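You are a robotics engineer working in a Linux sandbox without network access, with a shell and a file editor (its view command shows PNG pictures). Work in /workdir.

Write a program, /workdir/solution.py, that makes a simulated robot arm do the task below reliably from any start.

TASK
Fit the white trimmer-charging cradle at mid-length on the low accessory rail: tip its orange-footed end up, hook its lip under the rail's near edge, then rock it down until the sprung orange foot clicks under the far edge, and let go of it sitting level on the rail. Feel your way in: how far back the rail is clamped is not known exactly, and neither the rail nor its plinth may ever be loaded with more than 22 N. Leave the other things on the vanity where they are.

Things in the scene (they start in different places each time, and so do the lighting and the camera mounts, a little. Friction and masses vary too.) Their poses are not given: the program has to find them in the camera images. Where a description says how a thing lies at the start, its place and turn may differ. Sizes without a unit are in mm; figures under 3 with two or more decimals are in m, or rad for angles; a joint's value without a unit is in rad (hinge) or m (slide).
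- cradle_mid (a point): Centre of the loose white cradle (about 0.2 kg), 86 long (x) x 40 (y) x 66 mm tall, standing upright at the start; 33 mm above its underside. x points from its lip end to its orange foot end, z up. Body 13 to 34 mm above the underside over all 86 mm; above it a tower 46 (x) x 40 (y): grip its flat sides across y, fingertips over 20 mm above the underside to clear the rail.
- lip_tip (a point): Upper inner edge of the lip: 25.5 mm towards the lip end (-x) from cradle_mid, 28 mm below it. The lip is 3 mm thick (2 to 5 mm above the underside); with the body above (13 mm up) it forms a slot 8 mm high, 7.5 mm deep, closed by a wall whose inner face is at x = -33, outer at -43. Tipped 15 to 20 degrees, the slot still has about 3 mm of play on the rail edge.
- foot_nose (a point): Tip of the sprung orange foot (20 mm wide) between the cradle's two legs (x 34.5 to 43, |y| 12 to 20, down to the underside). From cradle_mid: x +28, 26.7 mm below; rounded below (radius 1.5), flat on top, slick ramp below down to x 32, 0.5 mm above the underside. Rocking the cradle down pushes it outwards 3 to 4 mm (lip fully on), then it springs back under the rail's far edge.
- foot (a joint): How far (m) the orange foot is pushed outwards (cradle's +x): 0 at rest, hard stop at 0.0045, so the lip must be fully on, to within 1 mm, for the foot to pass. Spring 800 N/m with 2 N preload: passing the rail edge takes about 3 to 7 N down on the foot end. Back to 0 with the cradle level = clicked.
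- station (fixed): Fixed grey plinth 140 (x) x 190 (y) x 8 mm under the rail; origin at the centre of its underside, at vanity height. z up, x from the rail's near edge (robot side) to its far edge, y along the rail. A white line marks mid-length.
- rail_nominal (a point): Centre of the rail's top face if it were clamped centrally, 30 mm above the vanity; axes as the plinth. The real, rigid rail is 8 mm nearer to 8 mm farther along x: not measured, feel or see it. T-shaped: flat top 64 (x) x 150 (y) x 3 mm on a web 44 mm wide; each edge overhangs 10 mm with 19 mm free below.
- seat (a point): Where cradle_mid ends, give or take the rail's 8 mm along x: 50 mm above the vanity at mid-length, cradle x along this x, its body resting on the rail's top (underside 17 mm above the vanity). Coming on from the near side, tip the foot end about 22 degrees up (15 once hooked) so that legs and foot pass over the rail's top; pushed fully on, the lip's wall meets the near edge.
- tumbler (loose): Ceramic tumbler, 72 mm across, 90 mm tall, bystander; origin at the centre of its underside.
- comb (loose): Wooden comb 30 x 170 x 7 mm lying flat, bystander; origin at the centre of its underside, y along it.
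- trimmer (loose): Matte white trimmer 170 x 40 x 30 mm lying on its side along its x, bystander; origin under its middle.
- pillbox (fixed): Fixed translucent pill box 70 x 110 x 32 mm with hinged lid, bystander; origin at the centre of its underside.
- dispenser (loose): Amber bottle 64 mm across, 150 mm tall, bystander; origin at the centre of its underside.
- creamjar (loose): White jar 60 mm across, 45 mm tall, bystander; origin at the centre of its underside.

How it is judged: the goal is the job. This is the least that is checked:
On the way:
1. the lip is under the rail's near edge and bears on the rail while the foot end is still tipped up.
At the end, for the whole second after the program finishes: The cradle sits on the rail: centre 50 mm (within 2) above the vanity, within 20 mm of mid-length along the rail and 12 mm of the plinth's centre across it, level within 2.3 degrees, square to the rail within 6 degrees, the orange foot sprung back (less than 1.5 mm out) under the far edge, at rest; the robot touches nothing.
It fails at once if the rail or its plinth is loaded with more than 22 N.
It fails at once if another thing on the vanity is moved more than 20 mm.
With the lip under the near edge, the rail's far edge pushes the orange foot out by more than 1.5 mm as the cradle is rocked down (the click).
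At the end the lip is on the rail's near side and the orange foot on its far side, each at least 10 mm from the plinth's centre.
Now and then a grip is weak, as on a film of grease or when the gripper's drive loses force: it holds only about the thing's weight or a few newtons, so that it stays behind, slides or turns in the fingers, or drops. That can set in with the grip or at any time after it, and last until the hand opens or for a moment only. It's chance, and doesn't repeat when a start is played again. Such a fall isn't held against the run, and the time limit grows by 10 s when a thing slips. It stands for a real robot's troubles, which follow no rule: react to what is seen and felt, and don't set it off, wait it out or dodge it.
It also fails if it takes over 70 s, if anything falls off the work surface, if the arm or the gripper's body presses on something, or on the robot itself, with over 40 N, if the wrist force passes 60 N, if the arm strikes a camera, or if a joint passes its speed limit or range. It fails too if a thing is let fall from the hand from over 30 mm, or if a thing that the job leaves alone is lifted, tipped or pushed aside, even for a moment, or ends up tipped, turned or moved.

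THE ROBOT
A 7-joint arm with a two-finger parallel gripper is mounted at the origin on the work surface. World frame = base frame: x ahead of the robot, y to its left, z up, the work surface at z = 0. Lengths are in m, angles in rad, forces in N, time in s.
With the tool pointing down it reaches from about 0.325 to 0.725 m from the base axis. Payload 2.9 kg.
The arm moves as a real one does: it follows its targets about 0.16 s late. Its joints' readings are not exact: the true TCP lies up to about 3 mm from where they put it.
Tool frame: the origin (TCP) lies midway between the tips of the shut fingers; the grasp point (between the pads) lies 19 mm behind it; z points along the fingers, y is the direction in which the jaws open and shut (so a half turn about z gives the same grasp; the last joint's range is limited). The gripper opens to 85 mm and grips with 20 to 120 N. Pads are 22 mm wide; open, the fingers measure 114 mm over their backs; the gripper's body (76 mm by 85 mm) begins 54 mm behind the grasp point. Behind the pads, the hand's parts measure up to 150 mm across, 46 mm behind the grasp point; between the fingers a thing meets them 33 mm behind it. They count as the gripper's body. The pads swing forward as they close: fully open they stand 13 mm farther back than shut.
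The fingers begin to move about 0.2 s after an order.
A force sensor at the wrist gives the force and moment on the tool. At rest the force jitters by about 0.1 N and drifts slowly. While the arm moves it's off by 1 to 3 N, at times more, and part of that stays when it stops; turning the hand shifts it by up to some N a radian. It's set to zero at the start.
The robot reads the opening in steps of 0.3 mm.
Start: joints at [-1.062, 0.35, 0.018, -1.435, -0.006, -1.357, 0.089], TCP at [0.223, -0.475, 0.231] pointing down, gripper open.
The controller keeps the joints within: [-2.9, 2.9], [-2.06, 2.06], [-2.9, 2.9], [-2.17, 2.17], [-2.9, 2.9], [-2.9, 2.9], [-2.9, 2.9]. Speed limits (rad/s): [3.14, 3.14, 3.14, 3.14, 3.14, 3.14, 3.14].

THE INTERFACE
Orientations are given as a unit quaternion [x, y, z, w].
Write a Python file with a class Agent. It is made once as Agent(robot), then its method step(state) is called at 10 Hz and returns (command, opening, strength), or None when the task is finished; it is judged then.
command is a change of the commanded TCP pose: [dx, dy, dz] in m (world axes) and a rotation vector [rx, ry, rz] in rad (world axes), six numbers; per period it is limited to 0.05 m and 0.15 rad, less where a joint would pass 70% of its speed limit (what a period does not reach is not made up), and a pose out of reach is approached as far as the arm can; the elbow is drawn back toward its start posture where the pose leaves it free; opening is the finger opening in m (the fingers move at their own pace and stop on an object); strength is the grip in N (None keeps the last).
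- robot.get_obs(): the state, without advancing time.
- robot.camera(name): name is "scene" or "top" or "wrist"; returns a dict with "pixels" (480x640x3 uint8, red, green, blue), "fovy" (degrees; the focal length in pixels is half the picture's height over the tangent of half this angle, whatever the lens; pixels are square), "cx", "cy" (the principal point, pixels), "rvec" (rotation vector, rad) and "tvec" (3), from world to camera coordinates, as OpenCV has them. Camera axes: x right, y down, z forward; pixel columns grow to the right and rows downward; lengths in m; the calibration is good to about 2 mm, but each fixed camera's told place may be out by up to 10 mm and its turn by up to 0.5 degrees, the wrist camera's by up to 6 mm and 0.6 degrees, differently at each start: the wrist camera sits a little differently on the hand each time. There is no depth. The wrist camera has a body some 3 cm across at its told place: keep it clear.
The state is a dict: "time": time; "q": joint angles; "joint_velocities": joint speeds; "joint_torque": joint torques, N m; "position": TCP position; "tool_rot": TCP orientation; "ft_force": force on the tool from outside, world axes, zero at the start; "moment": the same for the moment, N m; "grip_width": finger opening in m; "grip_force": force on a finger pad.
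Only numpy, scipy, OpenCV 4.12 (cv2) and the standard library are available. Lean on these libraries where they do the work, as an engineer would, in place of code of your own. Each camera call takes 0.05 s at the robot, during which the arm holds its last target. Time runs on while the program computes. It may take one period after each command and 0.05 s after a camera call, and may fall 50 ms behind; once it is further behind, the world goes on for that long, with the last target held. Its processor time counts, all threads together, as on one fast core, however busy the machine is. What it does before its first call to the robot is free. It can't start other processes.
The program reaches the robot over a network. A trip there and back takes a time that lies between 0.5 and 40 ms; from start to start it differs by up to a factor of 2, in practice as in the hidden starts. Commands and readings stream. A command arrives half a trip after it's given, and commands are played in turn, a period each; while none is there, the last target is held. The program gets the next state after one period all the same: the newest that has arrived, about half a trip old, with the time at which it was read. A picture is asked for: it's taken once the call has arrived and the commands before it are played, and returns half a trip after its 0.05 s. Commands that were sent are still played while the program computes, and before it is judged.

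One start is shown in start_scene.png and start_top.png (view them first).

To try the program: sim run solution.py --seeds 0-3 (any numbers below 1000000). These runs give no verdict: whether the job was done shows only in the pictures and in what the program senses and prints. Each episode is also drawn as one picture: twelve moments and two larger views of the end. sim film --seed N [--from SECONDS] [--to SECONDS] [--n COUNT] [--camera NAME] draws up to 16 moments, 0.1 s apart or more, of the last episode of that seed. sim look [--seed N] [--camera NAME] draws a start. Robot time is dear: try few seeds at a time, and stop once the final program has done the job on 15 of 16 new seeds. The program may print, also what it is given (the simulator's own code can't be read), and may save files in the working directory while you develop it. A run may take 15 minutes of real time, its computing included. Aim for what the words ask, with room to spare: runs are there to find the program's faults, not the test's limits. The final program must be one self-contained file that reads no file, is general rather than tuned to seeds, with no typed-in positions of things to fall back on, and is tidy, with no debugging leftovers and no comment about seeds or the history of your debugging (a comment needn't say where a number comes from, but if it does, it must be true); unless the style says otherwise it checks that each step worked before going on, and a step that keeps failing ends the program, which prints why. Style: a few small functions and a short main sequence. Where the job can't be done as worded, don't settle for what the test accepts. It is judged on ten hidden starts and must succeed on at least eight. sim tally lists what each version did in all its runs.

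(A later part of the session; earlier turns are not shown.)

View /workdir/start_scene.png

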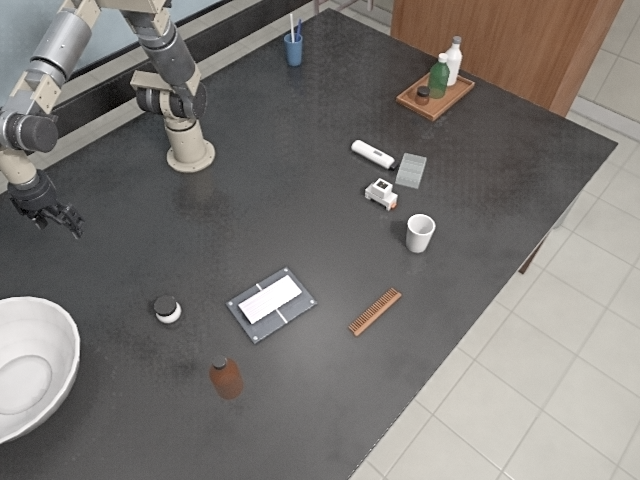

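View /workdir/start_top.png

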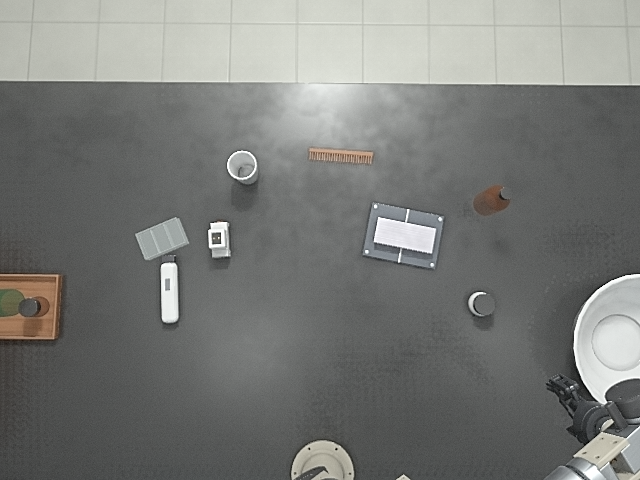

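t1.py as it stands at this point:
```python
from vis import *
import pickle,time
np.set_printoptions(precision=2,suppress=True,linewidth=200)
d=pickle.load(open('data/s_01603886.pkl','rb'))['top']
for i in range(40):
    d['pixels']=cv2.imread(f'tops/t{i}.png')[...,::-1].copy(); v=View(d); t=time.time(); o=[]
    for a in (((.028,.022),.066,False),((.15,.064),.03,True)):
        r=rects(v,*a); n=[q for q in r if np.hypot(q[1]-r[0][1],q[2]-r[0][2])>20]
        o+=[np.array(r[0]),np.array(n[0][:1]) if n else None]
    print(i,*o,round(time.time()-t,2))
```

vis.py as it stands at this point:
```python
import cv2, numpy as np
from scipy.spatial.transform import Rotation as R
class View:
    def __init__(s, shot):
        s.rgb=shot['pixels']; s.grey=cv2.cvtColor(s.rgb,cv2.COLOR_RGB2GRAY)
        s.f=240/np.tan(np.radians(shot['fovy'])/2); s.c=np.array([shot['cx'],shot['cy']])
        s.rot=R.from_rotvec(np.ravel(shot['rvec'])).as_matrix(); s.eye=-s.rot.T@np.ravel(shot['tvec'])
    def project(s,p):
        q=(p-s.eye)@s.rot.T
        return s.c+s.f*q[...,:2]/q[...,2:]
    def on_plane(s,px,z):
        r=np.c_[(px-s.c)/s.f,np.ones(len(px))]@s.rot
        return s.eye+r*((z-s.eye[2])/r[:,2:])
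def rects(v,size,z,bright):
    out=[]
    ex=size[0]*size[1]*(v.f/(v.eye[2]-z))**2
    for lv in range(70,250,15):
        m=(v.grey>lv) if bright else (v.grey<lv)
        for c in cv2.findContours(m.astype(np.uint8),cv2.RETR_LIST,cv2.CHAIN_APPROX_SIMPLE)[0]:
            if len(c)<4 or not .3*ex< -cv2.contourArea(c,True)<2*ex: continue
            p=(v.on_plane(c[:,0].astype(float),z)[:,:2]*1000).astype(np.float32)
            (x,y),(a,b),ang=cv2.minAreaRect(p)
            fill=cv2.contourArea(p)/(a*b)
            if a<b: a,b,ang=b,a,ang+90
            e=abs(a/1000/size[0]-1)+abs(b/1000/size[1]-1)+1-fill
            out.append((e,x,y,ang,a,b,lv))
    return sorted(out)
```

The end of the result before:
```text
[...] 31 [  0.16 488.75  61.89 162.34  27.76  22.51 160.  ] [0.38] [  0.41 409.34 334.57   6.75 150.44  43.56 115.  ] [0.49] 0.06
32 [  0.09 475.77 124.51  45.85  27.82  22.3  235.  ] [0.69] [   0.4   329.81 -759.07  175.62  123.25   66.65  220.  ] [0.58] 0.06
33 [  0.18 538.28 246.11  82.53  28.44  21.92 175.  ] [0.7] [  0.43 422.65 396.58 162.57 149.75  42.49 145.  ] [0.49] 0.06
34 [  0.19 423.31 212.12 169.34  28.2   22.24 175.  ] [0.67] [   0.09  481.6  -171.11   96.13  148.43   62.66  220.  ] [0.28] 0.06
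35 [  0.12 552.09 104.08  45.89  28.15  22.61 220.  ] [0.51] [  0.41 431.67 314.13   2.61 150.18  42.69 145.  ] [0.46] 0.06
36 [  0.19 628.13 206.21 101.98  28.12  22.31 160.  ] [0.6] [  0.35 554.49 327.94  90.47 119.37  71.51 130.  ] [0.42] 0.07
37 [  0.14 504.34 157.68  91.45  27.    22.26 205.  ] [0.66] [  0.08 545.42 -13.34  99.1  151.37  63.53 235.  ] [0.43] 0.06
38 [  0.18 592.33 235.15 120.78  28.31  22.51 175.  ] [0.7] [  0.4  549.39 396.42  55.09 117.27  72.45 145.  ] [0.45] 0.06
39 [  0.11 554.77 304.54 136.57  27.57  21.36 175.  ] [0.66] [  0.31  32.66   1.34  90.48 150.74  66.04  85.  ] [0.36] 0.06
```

```bash
cd /workdir; python3 - <<'E'
s=open('vis.py').read()
s=s.replace("    for lv in range(70,250,15):\n        m=(v.grey>lv) if bright else (v.grey<lv)","    g=cv2.morphologyEx(v.grey,cv2.MORPH_OPEN,np.ones((5,5),np.uint8)) if bright else v.grey\n    for lv in range(70,250,15):\n        m=(g>lv) if bright else (g<lv)")
s=s.replace("            out.append","            if 300<np.hypot(x,y)<850: out.append")
open('vis.py','w').write(s)
E
python3 t1.py | cut -c55-
cat vis.py > probe.py; cat >> probe.py <<'E'
import pickle
np.set_printoptions(precision=4,suppress=True,linewidth=200)
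def down(yaw): return R.from_euler('z',yaw)*R.from_euler('x',np.pi)
class Agent:
    def __init__(s,robot):
        s.r=robot; s.g=None; s.w=.085; s.log=[]; s.shots={}; s.F=60
    def step(s,st):
        s.st=st
        if s.g is None:
            s.p=st['position'].copy(); s.R=R.from_quat(st['tool_rot']); s.g=s.main()
        s.log.append((st,s.p.copy(),s.R.as_quat()))
        c=next(s.g,None)
        if c is None:
            pickle.dump((s.log,s.shots),open('/workdir/data/probe.pkl','wb')); return None
        return c,s.w,s.F
    def move(s,p,Rr,T):
        p0,R0=s.p.copy(),s.R; rv=(Rr*R0.inv()).as_rotvec(); n=int(T*10); a0=0
        for i in range(1,n+1):
            a=(1-np.cos(np.pi*i/n))/2
            s.p=p0+a*(p-p0); s.R=R.from_rotvec(a*rv)*R0
            yield np.r_[p-p0,rv]*(a-a0); a0=a
    def wait(s,n):
        for i in range(n): yield np.zeros(6)
    def snap(s,name,cam='wrist'):
        yield from s.wait(5)
        s.shots[name]=(s.r.camera(cam),s.st)
        print(name,s.st['time'],s.st['q'],'err',s.st['position']-s.p,(R.from_quat(s.st['tool_rot'])*s.R.inv()).as_rotvec(),s.st['ft_force'],s.st['grip_width'],s.st['grip_force'])
    def main(s):
        s.shots['scene']=(s.r.camera('scene'),s.st)
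        s.shots['top']=(s.r.camera('top'),s.st); v=View(s.shots['top'][0])
        c=rects(v,(.028,.022),.066,False)[0]; r=rects(v,(.15,.064),.03,True)[0]
        print(np.array(c),np.array(r))
        ry=np.radians(r[3]-90); rp=np.array([r[1],r[2],0])/1000; ex=np.array([np.cos(ry),np.sin(ry),0])
        cy=np.radians(c[3]-180); cp=np.array([c[1],c[2],0])/1000; cx=np.array([np.cos(cy),np.sin(cy),0])
        yield from s.move(rp-.04*ex+[0,0,.2],down(ry),2); yield from s.snap('r200')
        yield from s.move(rp-.04*ex+[0,0,.11],down(ry),1); yield from s.snap('r110')
        yield from s.move(cp-.03*cx+[0,0,.13],down(cy),2); yield from s.snap('c130')
        yield from s.move(cp+[0,0,.13],down(cy-1.5),2); yield from s.snap('lim')
        s.p=s.st['position'].copy(); s.R=R.from_quat(s.st['tool_rot'])
        yield from s.move(cp+[0,0,.09],down(cy),2); yield from s.snap('c90')
        yield from s.move(cp+[0,0,.034],down(cy),1); yield from s.snap('c34')
        s.w=0
        yield from s.wait(6); yield from s.snap('grip')
        yield from s.move(cp+[0,0,.06],down(cy),1); yield from s.snap('lift')
        yield from s.move(cp+[0,0,.036],down(cy),1); yield from s.wait(5)
        f0=s.st['ft_force']
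        for i in range(40):
            yield from s.move(s.p-[0,0,.0002],s.R,.1)
            print(s.st['time'],s.p[2]*1000,s.st['position'][2]*1000,s.st['ft_force']-f0)
            if s.st['ft_force'][2]-f0[2]>10: break
        for i in range(8):
            yield from s.wait(1)
            print(s.st['time'],s.p[2]*1000,s.st['position'][2]*1000,s.st['ft_force']-f0)
E
sim run probe.py --seeds 1; python3 -c "
import pickle,cv2,numpy as np
l,s=pickle.load(open('data/probe.pkl','rb'))
im=[s[k][0]['pixels'][...,::-1] for k in 'scene r200 r110 c130 lim c90 c34 grip lift'.split()]
cv2.imwrite('m.png',np.vstack([np.hstack(im[i:i+3]) for i in (0,3,6)]))"
```

View /workdir/m.png

```text
0.65] [   0.07  664.62 -238.25   72.93  149.57   64.36  190.  ] [0.41] 0.04
0.7] [  0.07 630.28 -78.99 104.69 150.62  64.67 175.  ] [0.41] 0.04
0.76] [   0.09  456.26 -310.73   76.2   154.49   63.64  205.  ] [0.42] 0.03
0.45] [  0.06 586.04 -94.57  92.35 149.38  64.07 160.  ] [0.45] 0.04
0.45] [   0.08  497.71 -201.11   77.39  148.16   64.63  235.  ] [0.39] 0.03
0.71] [  0.07 580.17 -97.72  83.31 149.11  64.4  130.  ] [0.48] 0.03
0.7] [   0.06  448.27 -133.34   85.32  151.08   64.01  220.  ] [0.42] 0.04
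0.69] [   0.06  621.62 -164.58  100.44  150.21   64.02  205.  ] [0.42] 0.04
0.67] [   0.1   663.41 -186.54   98.96  147.64   65.43  145.  ] [0.37] 0.04
0.63] [  0.07 472.86 -72.72  98.86 150.65  64.32 160.  ] [0.35] 0.03
[0.75] [   0.06  560.24 -171.43   80.27  150.15   64.25  190.  ] [0.47] 0.03
[0.59] [   0.08  509.09 -275.03   74.47  147.45   64.23  220.  ] [0.42] 0.03
[0.67] [  0.08 469.16 -36.89  78.79 151.73  64.4  190.  ] [0.41] 0.03
[0.77] [  0.06 648.96 -53.86  83.08 150.08  64.2  175.  ] [0.39] 0.03
[0.71] [   0.07  515.95 -141.04  102.65  150.75   64.41  190.  ] [0.41] 0.04
[0.62] [  0.09 447.75 -49.67  76.56 149.37  64.82 160.  ] [0.29] 0.04
[0.53] [   0.07  601.11 -145.43   85.35  151.93   63.93  205.  ] [0.21] 0.04
[0.74] [   0.07  525.68 -255.01   84.13  148.3    64.62  130.  ] [0.41] 0.04
[0.67] [   0.07  620.87 -187.33   76.89  148.55   63.83  205.  ] [0.43] 0.04
[0.69] [   0.07  590.3  -101.55   75.33  149.83   63.5   190.  ] [0.29] 0.03
[0.66] [   0.04  490.96 -124.19   90.47  147.14   62.93  130.  ] [0.4] 0.03
[0.66] [  0.07 708.32 -72.88  74.23 149.13  63.85 190.  ] [0.45] 0.04
[0.69] [   0.07  616.65 -131.45   95.69  150.97   64.28  190.  ] [0.41] 0.04
[0.74] [   0.09  680.02 -161.48   76.66  151.48   65.19  235.  ] [0.4] 0.04
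[0.74] [   0.07  573.41 -115.58   90.47  145.82   61.48  130.  ] [0.49] 0.03
[0.64] [   0.07  555.61 -210.72   77.51  149.1    64.22  160.  ] [0.42] 0.04
[0.69] [   0.06  436.8  -258.39   96.72  150.25   64.14  190.  ] [0.43] 0.03
[0.62] [   0.07  538.37 -139.45   83.34  148.7    64.17  145.  ] [0.43] 0.04
[0.64] [  0.09 595.56 -90.36  74.99 150.08  65.68 115.  ] [0.4] 0.04
[0.68] [  0.07 497.93 -99.92  83.54 152.42  63.74 205.  ] [0.37] 0.03
[0.75] [   0.08  662.32 -102.04   94.24  152.19   63.68  220.  ] [0.32] 0.03
[0.38] [   0.1   557.24 -325.51   90.47  153.23   66.35  190.  ] [0.4] 0.03
[0.69] [   0.07  491.   -138.68   84.42  152.04   63.92  235.  ] [0.32] 0.03
[0.7] [  0.06 493.87 -34.91  80.79 150.67  63.94 235.  ] [0.37] 0.03
[0.67] [   0.06  481.24 -171.33   96.13  149.87   63.87  175.  ] [0.3] 0.04
[0.63] [   0.08  550.18 -254.69  106.74  151.32   64.48  235.  ] [0.4] 0.03
[0.6] [  0.06 492.93 -21.59  86.41 149.32  63.92 190.  ] [0.33] 0.04
[0.66] [  0.07 545.54 -13.43  99.02 151.52  63.78 220.  ] [0.45] 0.04
[0.7] [  0.06 556.53 -64.79  94.16 149.26  63.91 145.  ] [0.41] 0.04
[0.66] [   0.07  464.47 -197.71   98.32  151.37   64.31  235.  ] [0.36] 0.04
seed 1: ran (21.09 s)
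  peaks (forces smoothed over 0.04 s; joint_speed as a share of its limit): {'wrist_N': 33.94, 'joint_speed': 0.67}
  printed:
    [  0.1777 601.2475 247.6053  92.4576  26.5282  22.1181 205.    ] [  0.0676 627.4331 -82.2146 105.2764 148.6682  63.6727 175.    ]
    r200 2.6333 [-0.316   0.4815  0.3423 -1.3227 -0.1671 -1.3565 -0.2358] err [-0.0017 -0.0085  0.0032] [-0.0072 -0.0078 -0.0064] [0.0079 0.2123 0.0094] 0.084942 0.0
    r110 4.2167 [-0.2149  0.564   0.2023 -1.4329 -0.1187 -1.1501 -0.2685] err [-0.0009  0.0004  0.0021] [-0.001  -0.0064  0.0066] [ 0.5109  0.0261 -0.1725] 0.084942 0.0
    c130 6.7917 [ 0.5143  0.7505 -0.0283 -1.068   0.0172 -1.3317  2.0153] err [-0.0009 -0.0015  0.0019] [-0.0063  0.0062  0.002 ] [ 0.1416  0.0987 -0.0853] 0.084942 0.0
    lim 9.375 [ 0.7918  1.333  -1.5862 -0.8839  1.4023 -1.7457  2.8997] err [ 0.    -0.008  0.002] [0.0087 0.0123 0.0213] [-0.5491 -0.0501  0.0632] 0.084942 0.0
    c90 11.95 [ 0.7716  0.9759 -0.6963 -1.0233  0.5771 -1.3196  1.6775] err [-0.0035  0.0086 -0.0036] [-0.004   0.0017  0.0217] [ 0.1821 -0.0952  0.1632] 0.084942 0.0
    c34 13.5333 [ 0.6424  0.8996 -0.3493 -1.1495  0.2984 -1.1389  1.8132] err [-0.0012  0.0038 -0.0007] [-0.0003 -0.0018  0.0067] [0.0561 0.2056 0.3458] 0.084942 0.0
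    grip 14.7083 [ 0.5726  0.8535 -0.2019 -1.1858  0.1674 -1.1154  1.8868] err [-0.0008  0.0038 -0.0002] [-0.0003 -0.003   0.0062] [0.9004 0.3689 5.2964] 0.039204 62.76481032371521
    lift 16.2917 [ 0.5068  0.7935 -0.076  -1.1927  0.0582 -1.1526  1.9509] err [0.0003 0.0047 0.0007] [ 0.0012 -0.0049  0.0071] [-0.0875  0.1578 -2.1461] 0.039204 62.13434457778931
    17.9667 35.8 37.634898141089735 [-1.1171 -0.4195  3.805 ]
    18.0667 35.6 37.645602219196704 [-1.5865 -0.6781  6.1934]
    18.1667 35.4 37.60251335855841 [-1.2416 -0.5486  5.9872]
    18.2667 35.2 37.58860380793216 [-0.9873 -0.4419  6.2655]
    18.3667 35.0 37.59871321485569 [-0.7538 -0.3741  6.7896]
    18.4667 34.800000000000004 37.579549027686305 [-0.6804 -0.3336  7.1767]
    18.5667 34.60000000000001 37.59472756344856 [-0.568  -0.1658  7.555 ]
    18.6667 34.400000000000006 37.57998347911409 [-0.3416 -0.1898  7.7685]
    18.7667 34.20000000000001 37.59483262921765 [-0.7037 -0.1864  8.7828]
    18.8667 34.00000000000001 37.571069950558865 [-0.9379 -0.5171  9.4364]
    18.9667 33.80000000000001 37.55787134187459 [-1.2283 -0.5703 10.0767]
    19.0667 33.80000000000001 37.5560929011861 [-1.4017 -0.5668 10.5209]
    19.1667 33.80000000000001 37.539577920619124 [-1.5045 -0.6719 10.6865]
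    19.2667 33.80000000000001 37.56413869450463 [-1.5688 -0.7011 10.713 ]
    19.3667 33.80000000000001 37.53635459808272 [-1.5516 -0.7159 10.7399]
    19.4667 33.80000000000001 37.57813282496324 [-1.5565 -0.6982 10.7965]
    19.5667 33.80000000000001 37.57172079148405 [-1.5462 -0.6532 10.8308]
    19.6667 33.80000000000001 37.52949169553374 [-1.5861 -0.6414 10.7714]
    19.7667 33.80000000000001 37.57083818882755 [-1.6362 -0.668  10.6708]
seed 1 drawn, picture: /workdir/pics/film_3_1.png
1 run
```

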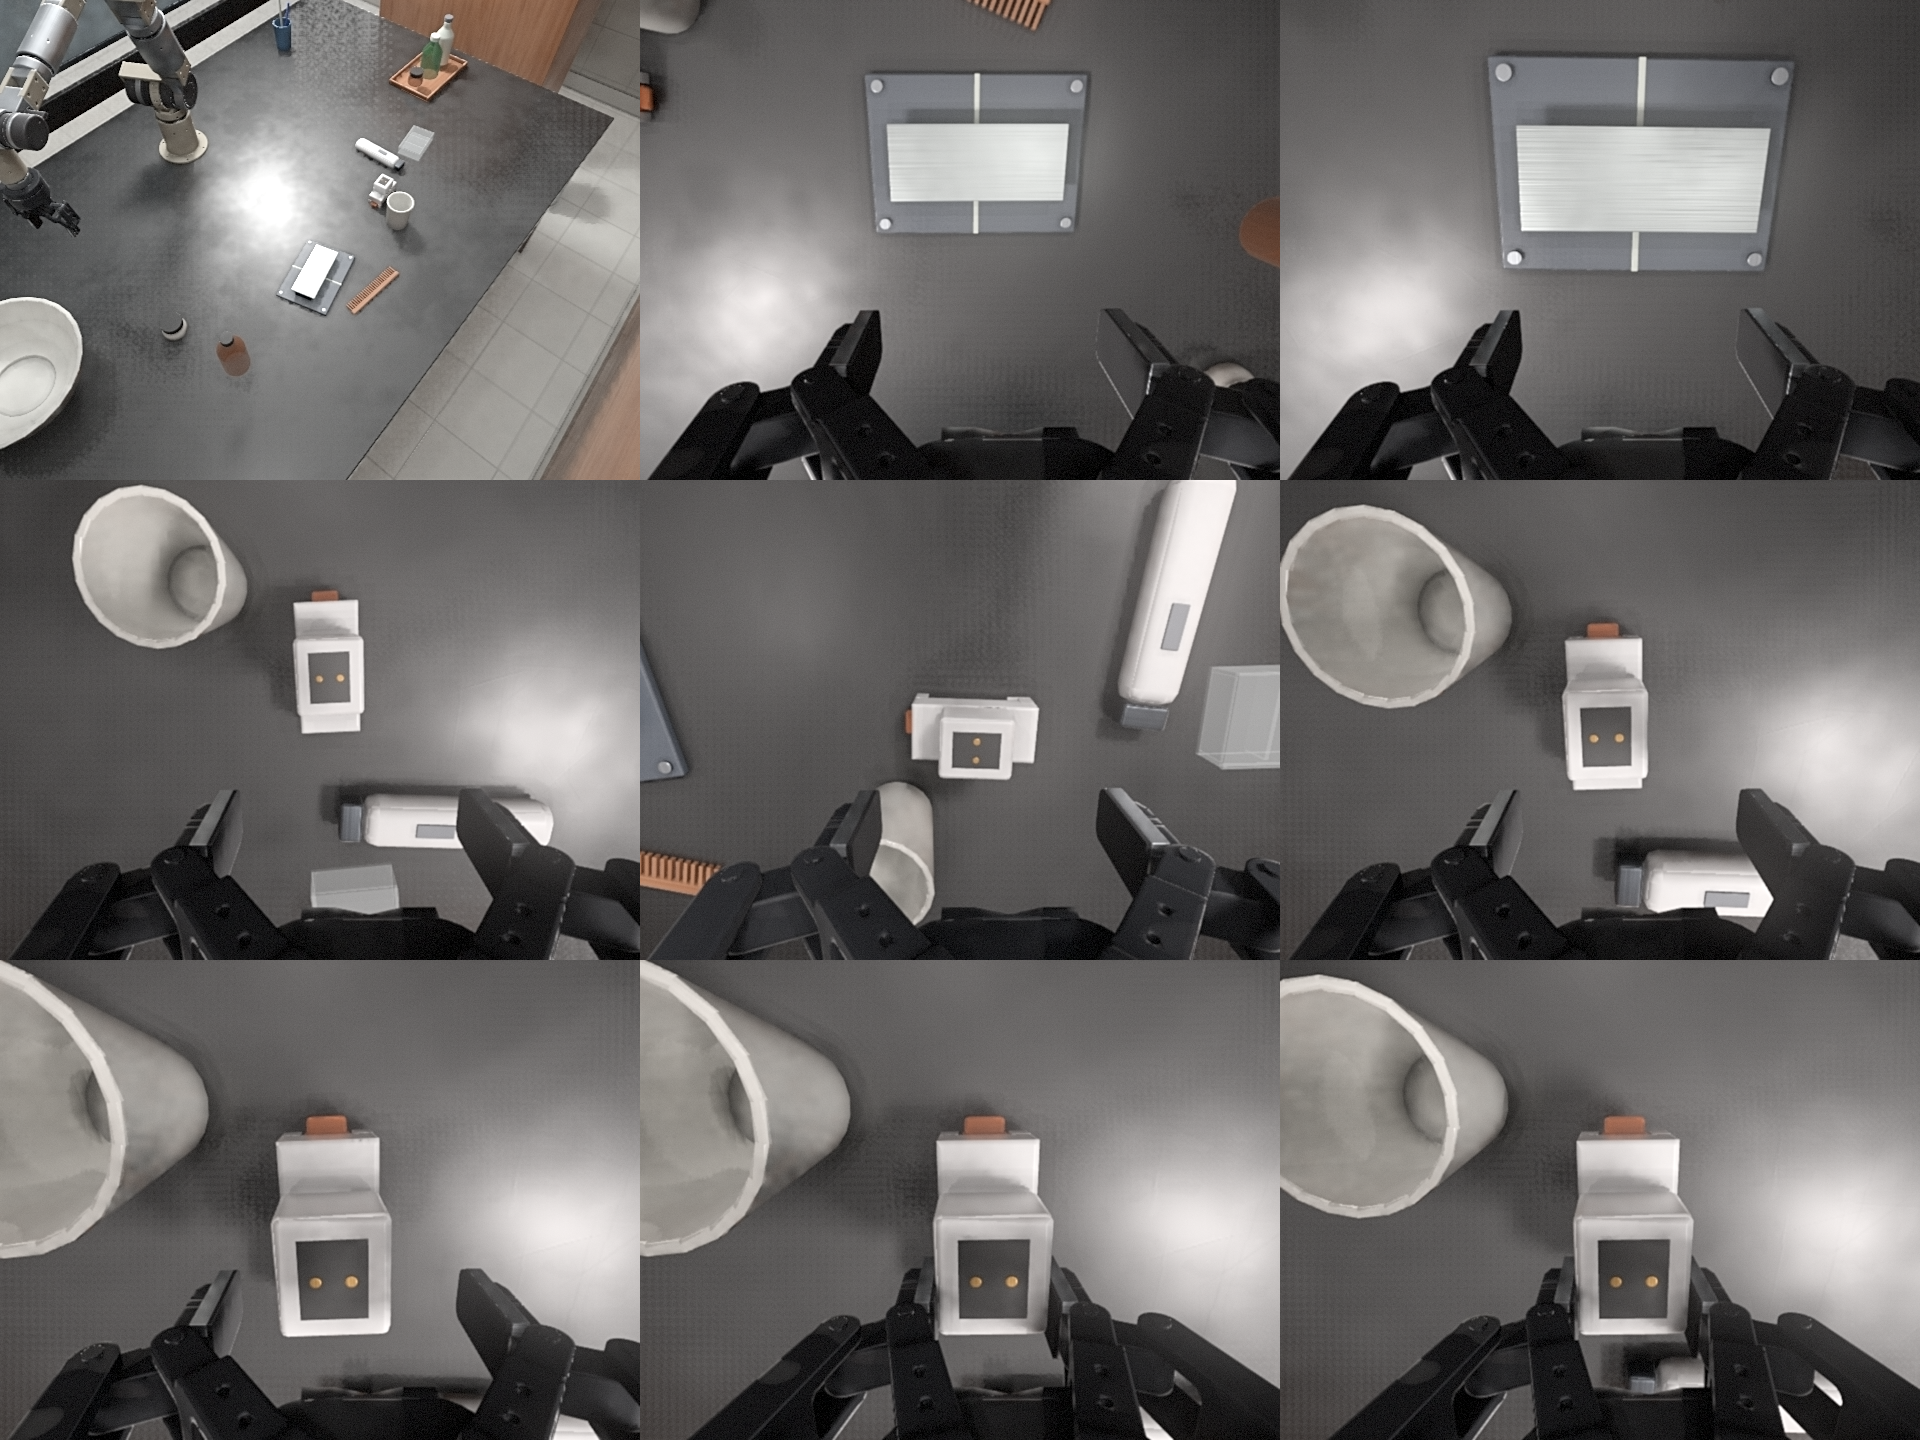

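```bash
cd /workdir; python3 -c "
import pickle,cv2,numpy as np
from vis import *
np.set_printoptions(precision=2,suppress=True,linewidth=200)
l,s=pickle.load(open('data/probe.pkl','rb'))
for st,p,q in l[15:45]+l[108:178]:
    print(round(st['time'],2),p*1000,(st['position']-p)*1000,np.degrees((R.from_quat(st['tool_rot'])*R.from_quat(q).inv()).as_rotvec()),st['ft_force'],st['moment'],round(st['grip_width']*1000,1),round(st['grip_force']))
for k in 'r200 r110'.split(): print(k,np.array(rects(View(s[k][0]),(.15,.064),.03,True)[0]))
for k in 'c130 lim c90 c34 grip'.split():
    v=View(s[k][0]); st=s[k][1]
    print(k,np.array(rects(v,(.028,.022),.066,False)[0]), R.from_quat(st['tool_rot']).inv().apply(v.eye-st['position'])*1000)
cv2.imwrite('m.png',np.hstack([cv2.resize(s[k][0]['pixels'][y:y+260,230:430,::-1],None,fx=4,fy=4,interpolation=cv2.INTER_CUBIC) for k,y in (('lift',140),('lim',140))]))
"
```

View /workdir/m.png

```text
1.63 [ 535.3  -148.38  204.14] [-41.87 -41.52   7.9 ] [-0.4  -0.48 -8.5 ] [-0.25  1.3  -0.8 ] [ 0.02 -0.02 -0.  ] 84.9 0
1.73 [ 553.93 -129.02  202.7 ] [-37.58 -36.4    7.55] [-0.38 -0.49 -7.44] [ 0.2   1.12 -0.54] [ 0.03 -0.02  0.02] 84.9 0
1.83 [ 568.92 -113.45  201.54] [-32.07 -29.72   7.17] [-0.34 -0.53 -6.13] [0.55 1.19 1.36] [ 0.04 -0.03  0.01] 84.9 0
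1.93 [ 579.9  -102.05  200.69] [-25.76 -22.38   6.65] [-0.31 -0.56 -4.67] [ 1.49  1.39 -0.33] [ 0.02 -0.01  0.01] 84.9 0
2.03 [586.6  -95.09 200.17] [-18.49 -14.45   6.09] [-0.28 -0.63 -3.08] [ 0.53  1.43 -0.2 ] [ 0.05 -0.02  0.02] 84.9 0
2.13 [588.85 -92.75 200.  ] [-10.44  -7.21   5.35] [-0.26 -0.65 -1.49] [-0.12  1.67 -0.15] [ 0.06 -0.03 -0.01] 84.9 0
2.23 [588.85 -92.75 200.  ] [-4.68 -3.07  4.29] [-0.24 -0.58 -0.41] [ 1.29  1.1  -0.23] [ 0.05 -0.02  0.  ] 84.9 0
2.33 [588.85 -92.75 200.  ] [-2.58 -4.17  3.68] [-0.4  -0.5  -0.16] [0.35 1.04 0.05] [ 0.06 -0.01  0.01] 84.9 0
2.43 [588.85 -92.75 200.  ] [-1.87 -7.15  3.56] [-0.6  -0.47 -0.18] [-0.02  0.26  0.01] [ 0.01 -0.01  0.02] 84.9 0
2.53 [588.85 -92.75 200.  ] [-1.71 -8.21  3.32] [-0.48 -0.46 -0.31] [ 0.    0.91 -0.07] [ 0.03 -0.01  0.02] 84.9 0
2.63 [588.85 -92.75 200.  ] [-1.69 -8.51  3.16] [-0.41 -0.45 -0.36] [0.01 0.21 0.01] [-0.03  0.02  0.01] 84.9 0
2.82 [588.85 -92.75 197.8 ] [-0.96 -3.96  5.19] [-0.29 -0.44  0.02] [0.02 0.59 0.27] [ 0.02 -0.01  0.  ] 84.9 0
2.92 [588.85 -92.75 191.41] [-1.35 -2.34 10.56] [-0.27 -0.3   0.16] [-0.27  0.53  0.05] [0.01 0.02 0.01] 84.9 0
3.02 [588.85 -92.75 181.45] [ 0.15 -1.42 18.39] [-0.27 -0.47  0.23] [0.42 0.54 0.65] [ 0.01 -0.01  0.02] 84.9 0
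3.12 [588.85 -92.75 168.91] [ 1.37 -0.91 23.82] [-0.25 -0.67  0.27] [0.63 0.4  0.45] [0.01 0.   0.  ] 84.9 0
3.22 [588.85 -92.75 155.  ] [ 0.81 -0.77 26.49] [-0.24 -0.57  0.29] [ 0.62  0.76 -0.05] [0.02 0.   0.02] 84.9 0
3.32 [588.85 -92.75 141.09] [ 0.34 -1.22 27.41] [-0.23 -0.51  0.24] [-0.06  0.66 -0.15] [ 0.03 -0.    0.02] 84.9 0
3.42 [588.85 -92.75 128.55] [-0.09 -2.14 26.33] [-0.23 -0.46  0.16] [0.85 0.7  0.5 ] [ 0.01 -0.01  0.01] 84.9 0
3.52 [588.85 -92.75 118.59] [-0.25 -2.48 23.21] [-0.22 -0.45  0.12] [-0.66  0.65 -0.11] [0.02 0.   0.01] 84.9 0
3.62 [588.85 -92.75 112.2 ] [-0.47 -2.64 18.07] [-0.22 -0.43  0.1 ] [ 0.5   0.38 -0.89] [ 0.01 -0.   -0.  ] 84.9 0
3.72 [588.85 -92.75 110.  ] [-0.61 -2.79 11.61] [-0.22 -0.43  0.09] [ 0.3   0.64 -0.52] [0.02 0.   0.02] 84.9 0
3.82 [588.85 -92.75 110.  ] [-0.68 -2.86  6.47] [-0.22 -0.43  0.08] [ 0.46  0.81 -0.62] [0.02 0.   0.01] 84.9 0
3.92 [588.85 -92.75 110.  ] [-0.61 -2.86  4.33] [-0.22 -0.46  0.08] [-0.06  0.77 -0.19] [ 0.02 -0.01 -0.  ] 84.9 0
4.02 [588.85 -92.75 110.  ] [-0.67 -2.52  3.42] [-0.21 -0.45  0.12] [ 0.04  0.62 -0.03] [ 0.02 -0.    0.01] 84.9 0
4.12 [588.85 -92.75 110.  ] [-0.85 -1.42  2.75] [-0.15 -0.41  0.21] [0.34 0.56 0.06] [-0.    0.    0.02] 84.9 0
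4.22 [588.85 -92.75 110.  ] [-0.93  0.41  2.08] [-0.06 -0.37  0.38] [ 0.51  0.03 -0.17] [-0.   -0.02  0.01] 84.9 0
4.39 [588.91 -90.47 110.12] [-2.45 -3.79  1.28] [-0.15 -0.22  0.8 ] [-0.08  0.57  0.08] [0.   0.01 0.  ] 84.9 0
4.49 [589.12 -83.69 110.49] [ -2.62 -11.57   1.38] [-0.19 -0.26  2.1 ] [0.24 0.68 0.03] [ 0.01 -0.01  0.01] 84.9 0
4.59 [589.45 -72.57 111.09] [ -3.12 -23.71   1.45] [-0.36 -0.3   3.51] [ 0.5  -0.46 -0.03] [-0.05 -0.02  0.02] 84.9 0
4.69 [589.91 -57.39 111.91] [ -4.35 -33.59   0.9 ] [-0.51 -0.13  5.27] [ 0.93 -0.92 -0.84] [-0.02 -0.    0.01] 84.9 0
11.25 [601.25 247.41  91.03] [-3.12  7.63 -1.62] [-0.35  0.21 -4.27] [0.28 0.15 0.21] [ 0.01  0.01 -0.02] 84.9 0
11.35 [601.25 247.56  90.26] [-3.49  8.6  -2.43] [-0.33  0.2  -2.53] [ 0.32  0.64 -0.01] [ 0.03 -0.01 -0.  ] 84.9 0
11.45 [601.25 247.61  90.  ] [-3.78  9.4  -3.29] [-0.32  0.18 -0.7 ] [ 0.13 -0.23 -0.1 ] [ 0.02 -0.    0.02] 84.9 0
11.55 [601.25 247.61  90.  ] [-3.95  9.91 -3.97] [-0.31  0.17  0.68] [ 0.11 -0.04  0.27] [0.01 0.01 0.  ] 84.9 0
11.65 [601.25 247.61  90.  ] [-3.98 10.01 -4.26] [-0.3   0.17  1.37] [ 0.07 -0.09 -0.02] [ 0.01 -0.   -0.  ] 84.9 0
11.75 [601.25 247.61  90.  ] [-3.93  9.88 -4.35] [-0.3   0.17  1.58] [ 0.12  0.03 -0.06] [ 0.01 -0.    0.01] 84.9 0
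11.85 [601.25 247.61  90.  ] [-3.88  9.8  -4.39] [-0.3   0.15  1.53] [-0.04 -0.11 -0.01] [ 0.03 -0.   -0.  ] 84.9 0
11.95 [601.25 247.61  90.  ] [-3.46  8.64 -3.58] [-0.23  0.1   1.24] [ 0.18 -0.1   0.16] [0.02 0.   0.01] 84.9 0
12.13 [601.25 247.61  88.63] [-1.61  4.56 -0.26] [-0.09 -0.04  0.65] [0.07 0.05 0.02] [-0.01  0.   -0.  ] 84.9 0
12.23 [601.25 247.61  84.65] [-0.81  2.69  3.3 ] [-0.05 -0.07  0.41] [-0.17  0.41  0.35] [ 0.01 -0.   -0.  ] 84.9 0
12.33 [601.25 247.61  78.46] [-0.22  1.41  7.34] [-0.03 -0.1   0.24] [ 0.29 -0.31  0.37] [-0.01  0.01  0.01] 84.9 0
12.43 [601.25 247.61  70.65] [ 0.13  0.53 10.69] [-0.02 -0.1   0.13] [-0.06 -0.34  0.66] [ 0.   -0.    0.01] 84.9 0
12.53 [601.25 247.61  62.  ] [-0.07  0.88 12.98] [-0.04 -0.1   0.15] [-0.11 -0.13  0.68] [-0.01 -0.   -0.01] 84.9 0
12.63 [601.25 247.61  53.35] [-0.81  2.67 13.82] [-0.02 -0.08  0.29] [-0.11  0.23  0.72] [ 0.01 -0.    0.01] 84.9 0
12.73 [601.25 247.61  45.54] [-1.4   3.89 13.28] [-0.03 -0.07  0.41] [-0.19 -0.27  0.68] [ 0.01  0.01 -0.  ] 84.9 0
12.83 [601.25 247.61  39.35] [-1.79  4.86 11.48] [-0.03 -0.07  0.5 ] [0.37 0.07 0.11] [ 0.01 -0.    0.  ] 84.9 0
12.93 [601.25 247.61  35.37] [-2.09  5.36  8.21] [-0.04 -0.06  0.55] [0.61 0.34 0.16] [-0.   -0.    0.01] 84.9 0
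13.03 [601.25 247.61  34.  ] [-2.15  5.45  4.29] [-0.04 -0.06  0.55] [-0.11  0.02  0.35] [ 0.02  0.   -0.  ] 84.9 0
13.13 [601.25 247.61  34.  ] [-2.    5.14  1.16] [-0.04 -0.07  0.52] [0.07 0.28 0.28] [-0.   -0.    0.01] 84.9 0
13.23 [601.25 247.61  34.  ] [-1.63  4.48 -0.1 ] [-0.03 -0.09  0.46] [0.11 0.04 0.16] [ 0.01 -0.    0.  ] 84.9 0
13.33 [601.25 247.61  34.  ] [-1.36  4.08 -0.45] [-0.02 -0.11  0.42] [0.1  0.22 0.17] [-0.   -0.01 -0.01] 84.9 0
13.43 [601.25 247.61  34.  ] [-1.27  3.87 -0.6 ] [-0.02 -0.11  0.4 ] [0.03 0.18 0.25] [ 0.   -0.01 -0.01] 84.9 0
13.53 [601.25 247.61  34.  ] [-1.24  3.78 -0.73] [-0.02 -0.11  0.39] [0.06 0.21 0.35] [0.   0.01 0.01] 84.9 0
13.71 [601.25 247.61  34.  ] [-1.17  3.61 -0.73] [-0.02 -0.11  0.38] [0.09 0.11 0.18] [-0.    0.02 -0.  ] 84.9 0
13.81 [601.25 247.61  34.  ] [-1.27  3.74 -0.85] [-0.02 -0.1   0.38] [0.18 0.16 0.01] [-0.01  0.01  0.01] 84.9 0
13.91 [601.25 247.61  34.  ] [-1.28  3.8  -0.84] [-0.02 -0.1   0.39] [0.19 0.18 0.07] [-0.    0.02  0.  ] 76.0 0
14.01 [601.25 247.61  34.  ] [-1.31  3.76 -0.86] [-0.03 -0.1   0.39] [0.14 0.25 0.01] [ 0.   -0.01 -0.01] 62.4 0
14.11 [601.25 247.61  34.  ] [-0.75  3.76 -0.51] [-0.02 -0.18  0.4 ] [1.26 0.19 0.91] [ 0.01 -0.14  0.02] 47.2 0
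14.21 [601.25 247.61  34.  ] [-0.65  3.84  0.02] [ 0.03 -0.2   0.35] [ 1.1   0.37 -0.9 ] [ 0.08 -0.1   0.02] 39.2 62
14.31 [601.25 247.61  34.  ] [-0.78  3.85 -0.11] [-0.   -0.18  0.37] [0.85 0.55 3.24] [ 0.04 -0.07 -0.  ] 39.2 63
14.41 [601.25 247.61  34.  ] [-0.81  3.85 -0.14] [-0.   -0.18  0.37] [0.76 0.5  3.72] [ 0.04 -0.05 -0.  ] 39.2 63
14.51 [601.25 247.61  34.  ] [-0.84  3.82 -0.16] [-0.01 -0.17  0.36] [0.89 0.53 4.45] [ 0.04 -0.07  0.  ] 39.2 63
14.61 [601.25 247.61  34.  ] [-0.84  3.75 -0.16] [-0.01 -0.17  0.35] [0.79 0.41 5.2 ] [ 0.03 -0.07  0.  ] 39.2 63
14.71 [601.25 247.61  34.  ] [-0.84  3.77 -0.18] [-0.02 -0.17  0.35] [0.9  0.37 5.3 ] [ 0.04 -0.06  0.02] 39.2 63
14.89 [601.25 247.61  34.64] [-0.86  3.77 -0.81] [-0.01 -0.17  0.35] [1.   0.43 4.9 ] [ 0.03 -0.08 -0.  ] 39.2 63
14.99 [601.25 247.61  36.48] [-0.89  3.75 -2.63] [-0.01 -0.16  0.35] [1.65 0.57 3.19] [ 0.04 -0.24  0.  ] 39.2 63
15.09 [601.25 247.61  39.36] [-1.37  3.69 -5.54] [-0.01 -0.08  0.34] [ 0.52  0.   -0.23] [ 0.02 -0.1   0.01] 39.2 62
15.19 [601.25 247.61  42.98] [-1.77  3.84 -8.33] [ 0.01 -0.01  0.34] [-0.03 -0.06 -2.97] [ 0.04  0.01 -0.  ] 39.2 62
15.29 [601.25 247.61  47.  ] [-1.88  3.75 -8.94] [-0.02 -0.01  0.37] [-0.2   0.33 -2.61] [ 0.05 -0.    0.01] 39.2 62
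15.39 [601.25 247.61  51.02] [-2.17  3.46 -9.14] [-0.05  0.02  0.37] [ 0.29 -0.08 -2.1 ] [ 0.04 -0.    0.  ] 39.2 62
15.49 [601.25 247.61  54.64] [-2.58  3.18 -8.91] [-0.08  0.06  0.37] [ 0.1  -0.13 -2.2 ] [0.05 0.   0.  ] 39.2 62
15.59 [601.25 247.61  57.52] [-3.06  2.94 -8.25] [-0.11  0.11  0.37] [-0.24  0.   -2.5 ] [0.04 0.   0.  ] 39.2 62
15.69 [601.25 247.61  59.36] [-3.19  2.85 -6.84] [-0.12  0.14  0.37] [-0.19  0.09 -2.78] [ 0.03  0.03 -0.  ] 39.2 62
15.79 [601.25 247.61  60.  ] [-2.39  3.31 -4.23] [-0.08  0.03  0.39] [ 0.02  0.28 -2.4 ] [ 0.06 -0.01 -0.02] 39.2 62
15.89 [601.25 247.61  60.  ] [-1.91  3.48 -2.33] [-0.05 -0.03  0.38] [-0.24  0.06 -2.5 ] [0.04 0.   0.02] 39.2 62
15.99 [601.25 247.61  60.  ] [-1.45  3.81 -1.32] [-0.03 -0.08  0.4 ] [-0.24 -0.11 -2.34] [ 0.05  0.01 -0.  ] 39.2 62
16.09 [601.25 247.61  60.  ] [-0.85  4.1  -0.58] [ 0.01 -0.15  0.4 ] [-0.4  -0.27 -2.34] [0.05 0.   0.  ] 39.2 62
16.19 [601.25 247.61  60.  ] [-0.29  4.41  0.07] [ 0.04 -0.21  0.4 ] [-0.22 -0.12 -2.28] [ 0.04  0.01 -0.01] 39.2 62
16.29 [601.25 247.61  60.  ] [0.3  4.73 0.72] [ 0.07 -0.28  0.41] [-0.09  0.16 -2.15] [ 0.03  0.02 -0.01] 39.2 62
16.47 [601.25 247.61  59.41] [-0.61  4.24  0.67] [ 0.01 -0.16  0.4 ] [-0.08  0.01 -2.4 ] [0.03 0.01 0.01] 39.2 62
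16.57 [601.25 247.61  57.71] [-1.35  3.89  1.66] [-0.04 -0.05  0.4 ] [-0.4   0.   -2.17] [0.03 0.02 0.01] 39.2 62
16.67 [601.25 247.61  55.05] [-1.34  3.89  3.09] [-0.04 -0.07  0.4 ] [-0.14 -0.02 -2.06] [ 0.03 -0.01 -0.01] 39.2 62
16.77 [601.25 247.61  51.71] [-1.23  3.9   4.88] [-0.01 -0.12  0.4 ] [-0.1  -0.04 -2.07] [ 0.04  0.02 -0.  ] 39.2 62
16.87 [601.25 247.61  48.  ] [-0.95  4.06  6.93] [ 0.04 -0.22  0.4 ] [ 0.09  0.15 -2.35] [0.03 0.   0.  ] 39.2 62
16.97 [601.25 247.61  44.29] [-0.54  4.21  8.87] [ 0.1  -0.34  0.4 ] [-0.17 -0.2  -1.82] [ 0.04  0.01 -0.01] 39.2 62
17.07 [601.25 247.61  40.95] [-0.09  4.44  9.77] [ 0.15 -0.45  0.4 ] [-0.08  0.15 -1.88] [ 0.05 -0.02  0.  ] 39.2 62
17.17 [601.25 247.61  38.29] [-0.6   4.24  7.65] [ 0.1  -0.33  0.4 ] [ 0.14  0.44 -2.18] [ 0.04  0.02 -0.02] 39.2 62
17.27 [601.25 247.61  36.59] [-0.9   4.09  5.04] [ 0.05 -0.24  0.19] [ 0.06 -0.37 -2.69] [ 0.07 -0.   -0.01] 39.2 62
17.37 [601.25 247.61  36.  ] [-1.09  3.84  2.47] [ 0.   -0.17 -0.03] [ 0.17 -0.4  -2.2 ] [-0.03  0.01  0.01] 39.8 18
17.47 [601.25 247.61  36.  ] [-0.72  4.03  1.9 ] [-0.03 -0.2   0.1 ] [0.54 0.51 7.03] [ 0.04  0.19 -0.01] 38.9 62
17.57 [601.25 247.61  36.  ] [-0.68  4.01  1.83] [-0.05 -0.19  0.14] [-0.87  0.08  9.89] [ 0.04  0.43 -0.08] 38.9 63
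17.67 [601.25 247.61  36.  ] [-0.68  4.01  1.77] [-0.08 -0.18  0.16] [-1.91 -0.42 14.07] [-0.03  0.67 -0.08] 38.9 63
17.77 [601.25 247.61  36.  ] [-0.63  4.03  1.72] [-0.12 -0.17  0.19] [-3.38 -0.94 18.52] [-0.1   1.06 -0.08] 38.9 64
17.87 [601.25 247.61  36.  ] [-0.54  4.03  1.71] [-0.16 -0.17  0.22] [-4.35 -1.39 22.64] [-0.18  1.37 -0.06] 38.9 64
17.97 [601.25 247.61  35.8 ] [-0.46  4.07  1.83] [-0.19 -0.17  0.24] [-5.47 -1.81 26.44] [-0.23  1.61 -0.05] 38.9 65
18.07 [601.25 247.61  35.6 ] [-0.29  4.07  2.05] [-0.22 -0.18  0.27] [-5.94 -2.07 28.83] [-0.26  1.72 -0.02] 38.9 65
18.17 [601.25 247.61  35.4 ] [-0.33  4.06  2.2 ] [-0.22 -0.18  0.27] [-5.6  -1.94 28.63] [-0.21  1.63 -0.04] 38.9 65
18.27 [601.25 247.61  35.2 ] [-0.34  4.08  2.39] [-0.23 -0.17  0.28] [-5.34 -1.83 28.9 ] [-0.19  1.59 -0.06] 38.9 65
18.37 [601.25 247.61  35.  ] [-0.35  4.08  2.6 ] [-0.23 -0.17  0.27] [-5.11 -1.76 29.43] [-0.16  1.54 -0.04] 38.9 65
18.47 [601.25 247.61  34.8 ] [-0.35  4.01  2.78] [-0.24 -0.16  0.27] [-5.03 -1.72 29.81] [-0.14  1.5  -0.05] 38.9 65
r200 [  0.02 629.45 -88.99 104.95 149.95  63.93 160.  ]
r110 [  0.06 630.08 -89.91 105.18 148.73  63.04 190.  ]
c130 [  0.1  610.77 242.31  95.    28.47  22.55 115.  ] [  72.64  -14.22 -142.64]
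lim [  0.07 612.   235.95  95.55  28.24  22.26 100.  ] [  72.54  -13.84 -142.55]
c90 [  0.12 611.48 242.45  94.84  28.88  23.12 115.  ] [  73.18  -14.1  -142.96]
c34 [  0.13 611.15 241.39  95.13  29.24  23.23 100.  ] [  72.54  -14.07 -142.67]
grip [  0.13 604.59 241.15  92.92  28.96  23.54 100.  ] [  72.51  -14.07 -142.66]
```

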